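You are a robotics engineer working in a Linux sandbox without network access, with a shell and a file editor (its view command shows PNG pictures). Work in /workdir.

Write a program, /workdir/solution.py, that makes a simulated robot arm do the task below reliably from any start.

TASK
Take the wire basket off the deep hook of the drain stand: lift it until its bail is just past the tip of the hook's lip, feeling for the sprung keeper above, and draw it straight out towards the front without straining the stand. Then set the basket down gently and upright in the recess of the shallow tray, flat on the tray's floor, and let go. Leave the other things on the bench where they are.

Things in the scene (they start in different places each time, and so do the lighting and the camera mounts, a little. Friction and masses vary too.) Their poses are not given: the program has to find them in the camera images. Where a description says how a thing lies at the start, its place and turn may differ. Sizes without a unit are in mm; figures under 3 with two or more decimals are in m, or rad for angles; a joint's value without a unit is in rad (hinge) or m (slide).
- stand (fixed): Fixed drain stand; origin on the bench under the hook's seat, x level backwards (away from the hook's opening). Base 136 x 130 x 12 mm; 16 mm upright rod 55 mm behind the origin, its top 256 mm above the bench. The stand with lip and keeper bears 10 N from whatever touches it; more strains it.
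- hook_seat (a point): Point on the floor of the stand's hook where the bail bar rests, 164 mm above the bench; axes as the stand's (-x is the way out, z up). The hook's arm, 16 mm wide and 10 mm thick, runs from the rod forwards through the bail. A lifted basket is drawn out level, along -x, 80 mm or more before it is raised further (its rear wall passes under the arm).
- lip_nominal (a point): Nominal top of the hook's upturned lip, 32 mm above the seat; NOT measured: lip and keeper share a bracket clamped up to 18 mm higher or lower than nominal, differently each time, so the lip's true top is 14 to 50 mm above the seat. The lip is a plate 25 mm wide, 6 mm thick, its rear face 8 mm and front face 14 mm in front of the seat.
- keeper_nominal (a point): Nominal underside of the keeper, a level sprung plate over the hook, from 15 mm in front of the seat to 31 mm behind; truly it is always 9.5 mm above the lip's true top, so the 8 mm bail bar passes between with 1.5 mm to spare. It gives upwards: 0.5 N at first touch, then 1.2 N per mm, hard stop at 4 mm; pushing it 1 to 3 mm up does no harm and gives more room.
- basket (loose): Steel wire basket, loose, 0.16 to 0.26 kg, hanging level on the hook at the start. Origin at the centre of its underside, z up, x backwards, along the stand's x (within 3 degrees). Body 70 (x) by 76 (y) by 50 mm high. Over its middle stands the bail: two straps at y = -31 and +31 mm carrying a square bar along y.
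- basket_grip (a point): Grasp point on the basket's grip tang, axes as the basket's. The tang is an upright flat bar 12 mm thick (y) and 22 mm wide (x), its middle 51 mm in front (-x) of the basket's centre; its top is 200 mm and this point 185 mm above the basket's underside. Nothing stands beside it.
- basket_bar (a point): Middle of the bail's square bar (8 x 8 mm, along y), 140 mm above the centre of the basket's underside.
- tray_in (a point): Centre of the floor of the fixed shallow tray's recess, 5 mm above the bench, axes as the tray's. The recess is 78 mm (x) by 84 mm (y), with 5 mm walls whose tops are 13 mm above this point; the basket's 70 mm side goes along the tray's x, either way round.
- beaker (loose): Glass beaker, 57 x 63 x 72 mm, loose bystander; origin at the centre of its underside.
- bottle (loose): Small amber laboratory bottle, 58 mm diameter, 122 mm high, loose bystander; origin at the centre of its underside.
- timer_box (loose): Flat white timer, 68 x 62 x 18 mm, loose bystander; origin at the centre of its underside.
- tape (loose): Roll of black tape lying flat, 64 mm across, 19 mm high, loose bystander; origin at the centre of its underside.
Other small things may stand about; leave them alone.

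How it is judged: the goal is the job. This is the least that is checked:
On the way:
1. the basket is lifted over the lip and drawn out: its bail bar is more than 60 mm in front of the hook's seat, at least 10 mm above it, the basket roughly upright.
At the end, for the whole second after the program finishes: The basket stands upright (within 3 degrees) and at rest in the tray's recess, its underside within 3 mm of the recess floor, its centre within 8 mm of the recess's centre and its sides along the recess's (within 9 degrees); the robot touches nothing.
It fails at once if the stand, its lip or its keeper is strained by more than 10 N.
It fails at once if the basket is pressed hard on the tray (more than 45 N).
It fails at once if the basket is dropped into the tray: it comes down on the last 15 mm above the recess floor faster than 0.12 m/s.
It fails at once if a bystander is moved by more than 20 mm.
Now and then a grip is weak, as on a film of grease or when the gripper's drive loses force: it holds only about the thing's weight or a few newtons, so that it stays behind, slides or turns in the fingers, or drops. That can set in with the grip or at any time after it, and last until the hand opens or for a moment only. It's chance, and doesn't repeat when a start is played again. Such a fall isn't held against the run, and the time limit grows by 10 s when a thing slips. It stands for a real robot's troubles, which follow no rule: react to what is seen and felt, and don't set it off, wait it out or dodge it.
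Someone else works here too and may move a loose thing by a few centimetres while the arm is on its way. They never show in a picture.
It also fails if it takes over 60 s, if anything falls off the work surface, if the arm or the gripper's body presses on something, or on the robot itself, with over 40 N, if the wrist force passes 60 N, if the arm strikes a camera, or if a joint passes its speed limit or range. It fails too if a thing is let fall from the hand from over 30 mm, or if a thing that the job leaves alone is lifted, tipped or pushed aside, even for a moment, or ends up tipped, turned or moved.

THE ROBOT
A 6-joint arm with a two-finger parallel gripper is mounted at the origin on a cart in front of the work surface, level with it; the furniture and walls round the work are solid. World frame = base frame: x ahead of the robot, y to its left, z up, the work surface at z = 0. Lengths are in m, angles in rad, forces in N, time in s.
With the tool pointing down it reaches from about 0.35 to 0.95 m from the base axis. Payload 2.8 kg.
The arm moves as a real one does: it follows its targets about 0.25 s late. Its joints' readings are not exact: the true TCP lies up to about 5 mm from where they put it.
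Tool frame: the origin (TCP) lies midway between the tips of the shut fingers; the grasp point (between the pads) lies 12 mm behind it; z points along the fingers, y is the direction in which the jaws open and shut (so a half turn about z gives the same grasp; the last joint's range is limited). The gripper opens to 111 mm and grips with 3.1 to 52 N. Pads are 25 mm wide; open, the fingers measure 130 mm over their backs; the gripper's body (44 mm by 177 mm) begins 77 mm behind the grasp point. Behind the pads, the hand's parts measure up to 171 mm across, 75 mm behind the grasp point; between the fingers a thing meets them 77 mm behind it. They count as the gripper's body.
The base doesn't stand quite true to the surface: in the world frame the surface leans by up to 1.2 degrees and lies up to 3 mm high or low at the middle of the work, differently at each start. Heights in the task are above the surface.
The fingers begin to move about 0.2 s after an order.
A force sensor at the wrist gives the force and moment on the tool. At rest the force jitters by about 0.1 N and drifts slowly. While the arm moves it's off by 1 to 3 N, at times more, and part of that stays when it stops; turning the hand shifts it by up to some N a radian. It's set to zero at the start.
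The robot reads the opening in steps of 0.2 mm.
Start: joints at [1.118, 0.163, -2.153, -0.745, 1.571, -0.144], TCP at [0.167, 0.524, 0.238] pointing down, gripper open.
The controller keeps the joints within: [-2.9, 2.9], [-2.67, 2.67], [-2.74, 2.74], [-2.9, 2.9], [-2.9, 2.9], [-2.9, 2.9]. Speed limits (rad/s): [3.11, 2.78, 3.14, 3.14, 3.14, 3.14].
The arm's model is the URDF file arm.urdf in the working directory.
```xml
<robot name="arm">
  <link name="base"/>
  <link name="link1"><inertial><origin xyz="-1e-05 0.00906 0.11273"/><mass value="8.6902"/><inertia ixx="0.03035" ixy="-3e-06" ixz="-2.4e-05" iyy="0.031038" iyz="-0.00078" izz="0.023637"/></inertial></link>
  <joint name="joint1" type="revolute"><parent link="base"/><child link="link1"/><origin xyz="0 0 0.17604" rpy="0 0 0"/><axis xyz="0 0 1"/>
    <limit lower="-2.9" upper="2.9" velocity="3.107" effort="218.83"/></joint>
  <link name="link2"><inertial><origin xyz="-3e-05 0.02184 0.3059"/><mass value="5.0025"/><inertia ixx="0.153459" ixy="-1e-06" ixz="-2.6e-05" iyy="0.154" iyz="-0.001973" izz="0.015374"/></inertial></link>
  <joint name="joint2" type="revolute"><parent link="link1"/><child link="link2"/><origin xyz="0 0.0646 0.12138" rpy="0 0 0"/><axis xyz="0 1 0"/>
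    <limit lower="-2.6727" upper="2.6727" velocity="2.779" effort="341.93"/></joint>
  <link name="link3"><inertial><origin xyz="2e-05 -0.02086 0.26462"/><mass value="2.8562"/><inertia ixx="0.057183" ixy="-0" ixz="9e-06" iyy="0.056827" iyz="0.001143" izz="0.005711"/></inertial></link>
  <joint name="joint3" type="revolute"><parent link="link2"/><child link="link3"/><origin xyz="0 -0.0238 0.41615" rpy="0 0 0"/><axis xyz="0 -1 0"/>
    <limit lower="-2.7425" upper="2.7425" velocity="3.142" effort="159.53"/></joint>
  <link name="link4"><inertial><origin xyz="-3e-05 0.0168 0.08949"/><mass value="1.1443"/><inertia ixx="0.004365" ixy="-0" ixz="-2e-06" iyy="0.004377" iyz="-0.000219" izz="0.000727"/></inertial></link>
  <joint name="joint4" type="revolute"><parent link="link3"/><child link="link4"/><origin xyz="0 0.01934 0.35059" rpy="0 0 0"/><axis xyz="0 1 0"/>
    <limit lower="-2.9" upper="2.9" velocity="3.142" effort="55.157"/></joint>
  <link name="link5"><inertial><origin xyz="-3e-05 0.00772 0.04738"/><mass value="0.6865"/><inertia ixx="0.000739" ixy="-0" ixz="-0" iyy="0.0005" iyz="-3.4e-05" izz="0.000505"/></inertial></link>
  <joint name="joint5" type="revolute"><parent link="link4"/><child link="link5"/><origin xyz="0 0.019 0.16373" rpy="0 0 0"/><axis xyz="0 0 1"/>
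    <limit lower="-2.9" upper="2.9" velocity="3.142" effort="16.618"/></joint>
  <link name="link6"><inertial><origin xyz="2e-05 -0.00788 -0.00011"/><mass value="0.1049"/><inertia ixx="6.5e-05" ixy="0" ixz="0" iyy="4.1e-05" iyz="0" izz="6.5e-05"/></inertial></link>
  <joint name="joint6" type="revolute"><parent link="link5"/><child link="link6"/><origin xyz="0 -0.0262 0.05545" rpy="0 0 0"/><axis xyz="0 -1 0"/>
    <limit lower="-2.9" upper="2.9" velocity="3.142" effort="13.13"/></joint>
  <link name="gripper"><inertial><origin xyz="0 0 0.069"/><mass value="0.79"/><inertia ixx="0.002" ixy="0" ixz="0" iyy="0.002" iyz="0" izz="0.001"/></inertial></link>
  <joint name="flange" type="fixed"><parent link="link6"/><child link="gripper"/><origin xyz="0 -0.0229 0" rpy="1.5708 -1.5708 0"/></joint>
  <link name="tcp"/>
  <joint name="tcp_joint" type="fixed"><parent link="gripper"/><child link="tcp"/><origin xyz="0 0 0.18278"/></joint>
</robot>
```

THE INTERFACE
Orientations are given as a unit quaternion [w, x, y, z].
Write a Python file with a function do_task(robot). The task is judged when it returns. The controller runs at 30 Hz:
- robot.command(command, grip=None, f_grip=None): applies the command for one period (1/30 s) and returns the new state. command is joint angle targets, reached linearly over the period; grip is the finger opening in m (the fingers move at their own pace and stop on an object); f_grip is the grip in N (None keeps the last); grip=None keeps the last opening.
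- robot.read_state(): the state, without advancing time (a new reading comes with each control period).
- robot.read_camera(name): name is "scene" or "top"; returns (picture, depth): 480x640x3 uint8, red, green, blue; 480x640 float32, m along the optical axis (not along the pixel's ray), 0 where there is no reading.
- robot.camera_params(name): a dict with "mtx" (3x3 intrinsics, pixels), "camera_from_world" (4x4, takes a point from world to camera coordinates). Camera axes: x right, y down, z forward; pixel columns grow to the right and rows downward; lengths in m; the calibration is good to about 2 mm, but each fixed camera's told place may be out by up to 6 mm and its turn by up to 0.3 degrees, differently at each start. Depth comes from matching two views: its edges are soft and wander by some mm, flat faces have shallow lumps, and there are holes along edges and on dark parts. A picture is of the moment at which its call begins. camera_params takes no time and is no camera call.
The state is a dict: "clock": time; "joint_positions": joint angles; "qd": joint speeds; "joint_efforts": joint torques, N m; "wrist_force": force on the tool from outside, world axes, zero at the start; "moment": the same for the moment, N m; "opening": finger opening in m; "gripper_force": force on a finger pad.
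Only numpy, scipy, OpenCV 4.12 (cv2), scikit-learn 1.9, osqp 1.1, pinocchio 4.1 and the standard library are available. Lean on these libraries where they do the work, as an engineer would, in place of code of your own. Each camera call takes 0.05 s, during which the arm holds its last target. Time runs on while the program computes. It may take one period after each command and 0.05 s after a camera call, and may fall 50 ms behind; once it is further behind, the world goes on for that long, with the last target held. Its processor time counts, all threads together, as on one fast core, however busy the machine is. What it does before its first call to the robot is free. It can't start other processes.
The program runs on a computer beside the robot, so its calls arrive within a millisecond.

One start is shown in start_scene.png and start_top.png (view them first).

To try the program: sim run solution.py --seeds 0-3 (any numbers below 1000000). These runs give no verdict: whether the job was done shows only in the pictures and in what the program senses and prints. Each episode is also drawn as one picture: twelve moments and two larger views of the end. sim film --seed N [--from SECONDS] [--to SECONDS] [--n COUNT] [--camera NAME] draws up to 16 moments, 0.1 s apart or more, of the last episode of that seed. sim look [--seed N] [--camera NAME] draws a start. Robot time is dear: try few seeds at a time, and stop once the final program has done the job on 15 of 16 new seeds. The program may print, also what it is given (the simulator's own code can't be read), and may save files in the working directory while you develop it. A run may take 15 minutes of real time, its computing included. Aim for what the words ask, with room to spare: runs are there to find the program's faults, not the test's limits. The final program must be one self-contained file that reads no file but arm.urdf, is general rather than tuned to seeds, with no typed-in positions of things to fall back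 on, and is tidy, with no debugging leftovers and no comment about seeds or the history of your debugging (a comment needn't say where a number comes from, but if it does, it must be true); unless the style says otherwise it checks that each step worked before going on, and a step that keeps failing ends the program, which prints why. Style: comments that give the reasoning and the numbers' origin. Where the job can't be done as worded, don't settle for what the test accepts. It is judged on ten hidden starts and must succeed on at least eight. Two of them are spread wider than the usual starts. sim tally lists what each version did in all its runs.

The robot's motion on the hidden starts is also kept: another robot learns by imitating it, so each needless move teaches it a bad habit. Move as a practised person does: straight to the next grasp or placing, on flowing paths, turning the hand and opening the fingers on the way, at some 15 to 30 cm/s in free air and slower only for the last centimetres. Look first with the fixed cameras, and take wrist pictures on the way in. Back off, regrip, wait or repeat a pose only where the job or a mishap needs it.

```bash
cd /workdir; ls -la; sim --help; cat arm.urdf | head -5; nproc
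```

View /workdir/start_scene.png

View /workdir/start_top.png

```text
total 700
drwxr-xr-x  3 agent agent   4096 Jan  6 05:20 .
drwxr-xr-x 23 root  root    4096 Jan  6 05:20 ..
-rw-r--r--  1 agent agent   3052 Jan  1  1970 arm.urdf
drwxr-xr-x  2 agent agent   4096 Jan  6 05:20 pics
-rw-r--r--  1 agent agent 417469 Jan  1  1970 start_scene.png
-rw-r--r--  1 agent agent 282527 Jan  1  1970 start_top.png
usage: sim [-h] {run,look,film,tally} ...

positional arguments:
  {run,look,film,tally}

options:
  -h, --help            show this help message and exit
<robot name="arm">
  <link name="base"/>
  <link name="link1"><inertial><origin xyz="-1e-05 0.00906 0.11273"/><mass value="8.6902"/><inertia ixx="0.03035" ixy="-3e-06" ixz="-2.4e-05" iyy="0.031038" iyz="-0.00078" izz="0.023637"/></inertial></link>
  <joint name="joint1" type="revolute"><parent link="base"/><child link="link1"/><origin xyz="0 0 0.17604" rpy="0 0 0"/><axis xyz="0 0 1"/>
    <limit lower="-2.9" upper="2.9" velocity="3.107" effort="218.83"/></joint>
4
```

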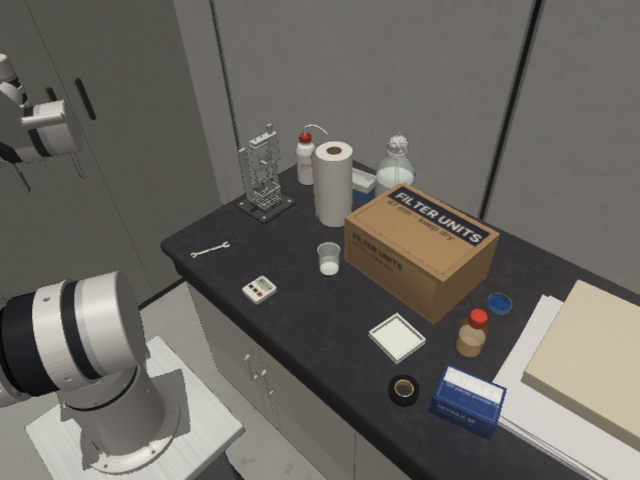

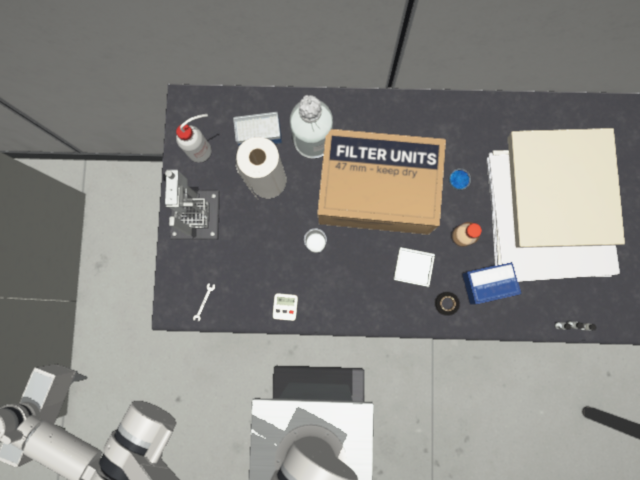

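```bash
cd /workdir; for c in run look film tally; do sim $c --help; done; ls pics; python -c "import matplotlib; print(matplotlib.__version__)"; for s in 1 2 3 4; do sim look --seed $s; done
```

```text
usage: sim run [-h] [--seeds SEEDS] [--film] program

positional arguments:
  program

options:
  -h, --help     show this help message and exit
  --seeds SEEDS
  --film
usage: sim look [-h] [--seed SEED] [--camera CAMERA]

options:
  -h, --help       show this help message and exit
  --seed SEED
  --camera CAMERA
usage: sim film [-h] [--seed SEED] [--from START] [--to STOP] [--n N]
                [--camera CAMERA]

options:
  -h, --help       show this help message and exit
  --seed SEED
  --from START
  --to STOP
  --n N
  --camera CAMERA
usage: sim tally [-h] [program]

positional arguments:
  program

options:
  -h, --help  show this help message and exit
picture: /workdir/pics/look_1.png
picture: /workdir/pics/look_2.png
picture: /workdir/pics/look_3.png
picture: /workdir/pics/look_4.png
Traceback (most recent call last):
  File "<string>", line 1, in <module>
    import matplotlib; print(matplotlib.__version__)
    ^^^^^^^^^^^^^^^^^
ModuleNotFoundError: No module named 'matplotlib'
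```

View /workdir/pics/look_1.png

View /workdir/pics/look_2.png

View /workdir/pics/look_3.png

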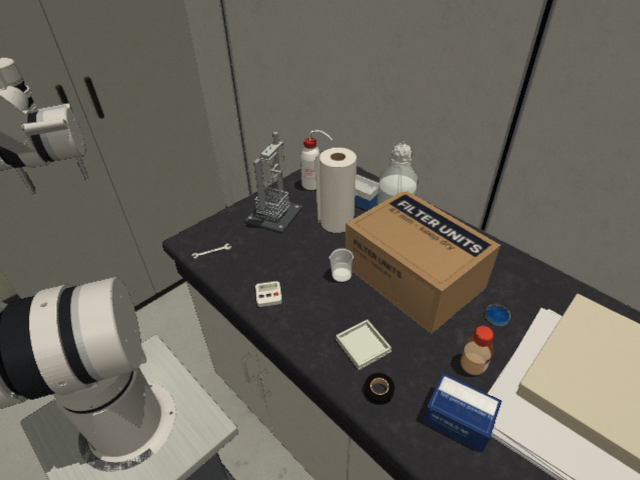

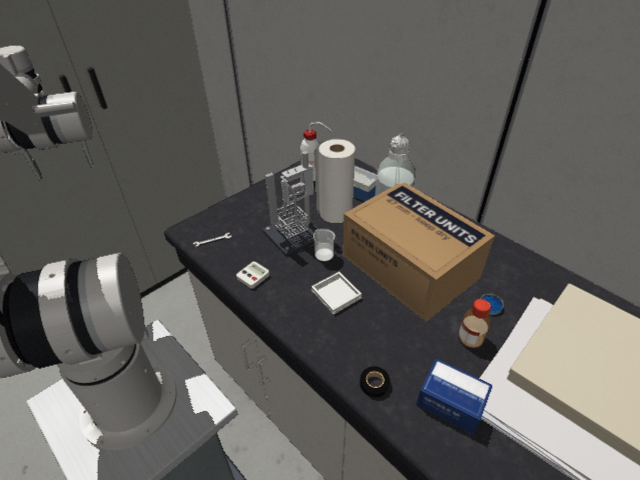

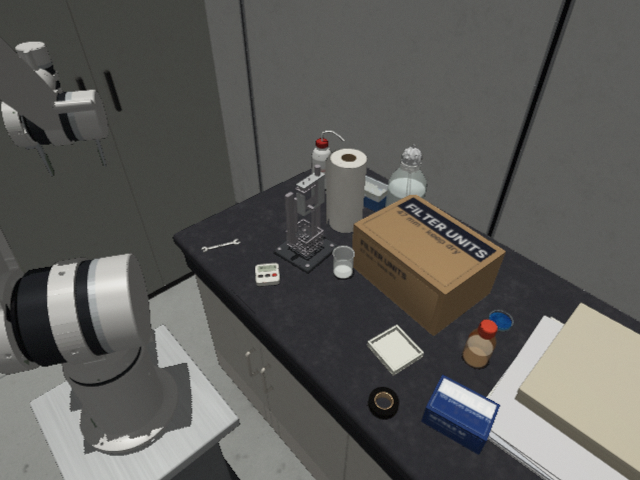

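```bash
cd /workdir; mkdir -p data dev; cat > dev/grab.py <<'E'
import numpy as np, os, pickle, glob
def do_task(robot):
    d={'state':robot.read_state()}
    for n in ('scene','top'):
        d[n]=[robot.read_camera(n) for _ in range(3)]
        d[n+'_p']=robot.camera_params(n)
    k=len(glob.glob('/workdir/data/s*.pkl'))
    pickle.dump(d,open('/workdir/data/s%03d_%d.pkl'%(k,os.getpid()),'wb'))
    print(k,d['state'] if k==0 else '', d['top_p'] if k==0 else '', d['scene_p'] if k==0 else '')
E
time sim run dev/grab.py --seeds 0-11; ls data pics
```

```text
seed 0: ran (1.6 s)
  peaks (forces smoothed over 0.04 s; joint_speed as a share of its limit): {'wrist_N': 0.02, 'joint_speed': 0.0}
  printed:
    3   
seed 1: ran (1.6 s)
  peaks (forces smoothed over 0.04 s; joint_speed as a share of its limit): {'wrist_N': 0.01, 'joint_speed': 0.0}
  printed:
    2   
seed 2: ran (1.6 s)
  peaks (forces smoothed over 0.04 s; joint_speed as a share of its limit): {'wrist_N': 0.01, 'joint_speed': 0.0}
  printed:
    1   
seed 3: ran (1.6 s)
  peaks (forces smoothed over 0.04 s; joint_speed as a share of its limit): {'wrist_N': 0.02, 'joint_speed': 0.0}
  printed:
    0 {'clock': 0.0, 'joint_positions': array([ 1.11759469,  0.16308957, -2.15382756, -0.74449231,  1.57081324,
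           -0.14440052]), 'qd': array([-0.00086593,  0.00099373, -0.00016627,  0.00085784, -0.00027776,
           -0.00085859]), 'joint_efforts': array([ 4.44855376e-01, -3.06327736e+01,  2.21741040e+01, -4.35397849e+00,
            2.06961263e-02, -2.51153618e-03]), 'wrist_force': array([0., 0., 0.]), 'moment': array([-0.0069254 ,  0.00108471,  0.00527941]), 'gripper_force': 0.0, 'opening': 0.110952} {'mtx': array([[541.63045558,   0.        , 320.05064357],
           [  0.        , 541.63045558, 244.10885326],
           [  0.        ,   0.        ,   1.        ]]), 'camera_from_world': array([[-0.01233097, -0.99987597, -0.00979787, -0.01296055],
           [-0.99291744,  0.01340192, -0.11804807,  0.54508264],
           [ 0.11816473,  0.00827283, -0.99295954,  1.40845538],
           [ 0.        ,  0.        ,  0.        ,  1.        ]])} {'mtx': array([[446.19804479,   0.        , 330.95632394],
           [  0.        , 446.19804479, 239.27662379],
           [  0.        ,   0.        ,   1.        ]]), 'camera_from_world': array([[ 0.73344565, -0.67902608,  0.0313217 , -0.40381292],
           [-0.42636633, -0.49544602, -0.75679917,  0.33347714],
           [ 0.52940459,  0.54171655, -0.65289659,  0.8958411 ],
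           [ 0.        ,  0.        ,  0.        ,  1.        ]])}
seed 4: ran (1.6 s)
  peaks (forces smoothed over 0.04 s; joint_speed as a share of its limit): {'wrist_N': 0.01, 'joint_speed': 0.0}
  printed:
    4   
seed 5: ran (1.6 s)
  peaks (forces smoothed over 0.04 s; joint_speed as a share of its limit): {'wrist_N': 0.02, 'joint_speed': 0.0}
  printed:
    5   
seed 6: ran (1.6 s)
  peaks (forces smoothed over 0.04 s; joint_speed as a share of its limit): {'wrist_N': 0.02, 'joint_speed': 0.0}
  printed:
    6   
seed 7: ran (1.6 s)
  peaks (forces smoothed over 0.04 s; joint_speed as a share of its limit): {'wrist_N': 0.02, 'joint_speed': 0.0}
  printed:
    7   
seed 8: ran (1.6 s)
  peaks (forces smoothed over 0.04 s; joint_speed as a share of its limit): {'wrist_N': 0.01, 'joint_speed': 0.0}
  printed:
    10   
seed 9: ran (1.6 s)
  peaks (forces smoothed over 0.04 s; joint_speed as a share of its limit): {'wrist_N': 0.01, 'joint_speed': 0.0}
  printed:
    9   
seed 10: ran (1.6 s)
  peaks (forces smoothed over 0.04 s; joint_speed as a share of its limit): {'wrist_N': 0.02, 'joint_speed': 0.0}
  printed:
    8   
seed 11: ran (1.6 s)
  peaks (forces smoothed over 0.04 s; joint_speed as a share of its limit): {'wrist_N': 0.02, 'joint_speed': 0.0}
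  printed:
    11   
12 run
data:
s000_1003.pkl
s001_1001.pkl
s002_999.pkl
s003_997.pkl
s004_1030.pkl
s005_1033.pkl
s006_1036.pkl
s007_1044.pkl
s008_1073.pkl
s009_1070.pkl
s010_1062.pkl
s011_1086.pkl

pics:
look_1.png
look_2.png
look_3.png
look_4.png

real	0m29.902s
user	0m0.025s
sys	0m0.008s
```

```bash
cd /workdir; cd data; i=0; for k in 3 2 1 0 4 5 6 7 10 9 8 11; do mv s$(printf %03d $k)_*.pkl seed$i.pkl; i=$((i+1)); done; cd ..
cat > dev/v.py <<'E'
import numpy as np,cv2,pickle
def load(s): return pickle.load(open(f'/workdir/data/seed{s}.pkl','rb'))
def cloud(depth,p):
    K=p['mtx'];T=np.linalg.inv(p['camera_from_world'])
    v,u=np.mgrid[:480,:640]
    P=np.stack([(u-K[0,2])/K[0,0]*depth,(v-K[1,2])/K[1,1]*depth,depth],-1)
    return P@T[:3,:3].T+T[:3,3]
def proj(X,p):
    T=p['camera_from_world'];c=np.asarray(X)@T[:3,:3].T+T[:3,3];c=c@p['mtx'].T
    return c[...,:2]/c[...,2:]
E
cat > dev/a.py <<'E'
from v import *
ims=[]
for s in range(12):
    d=load(s); ims.append(d['top'][0][0][70:350,130:550,::-1])
cv2.imwrite('/workdir/pics/a.png',np.vstack([np.hstack(ims[i:i+3]) for i in range(0,12,3)]))
rows=[]
for s in (0,1,2):
    d=load(s);r=[]
    for n,(x,y) in (('top',(150+(25 if s==2 else 0),150)),('scene',(220+(15 if s==2 else 0),120+(20 if s==2 else 0)))):
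        im,dep=d[n][0];P=cloud(dep,d[n+'_p'])
        h=cv2.applyColorMap(np.clip(P[...,2]/0.28*255,0,255).astype('u1'),cv2.COLORMAP_TURBO);h[dep==0]=0
        for a in (im[...,::-1],h): r.append(cv2.resize(a[y:y+120,x:x+100],None,fx=4,fy=4,interpolation=cv2.INTER_NEAREST))
    rows.append(np.hstack(r))
    print(np.abs(d['top'][0][1]-d['top'][1][1]).mean(),np.abs(d['top'][0][0].astype(int)-d['top'][1][0]).mean())
cv2.imwrite('/workdir/pics/b.png',np.vstack(rows))
E
cd dev; python a.py
```

View /workdir/pics/a.png

View /workdir/pics/b.png

```text
0.04553264 0.28746527777777775
0.045258664 0.27488606770833335
0.046105664 0.2848068576388889
```

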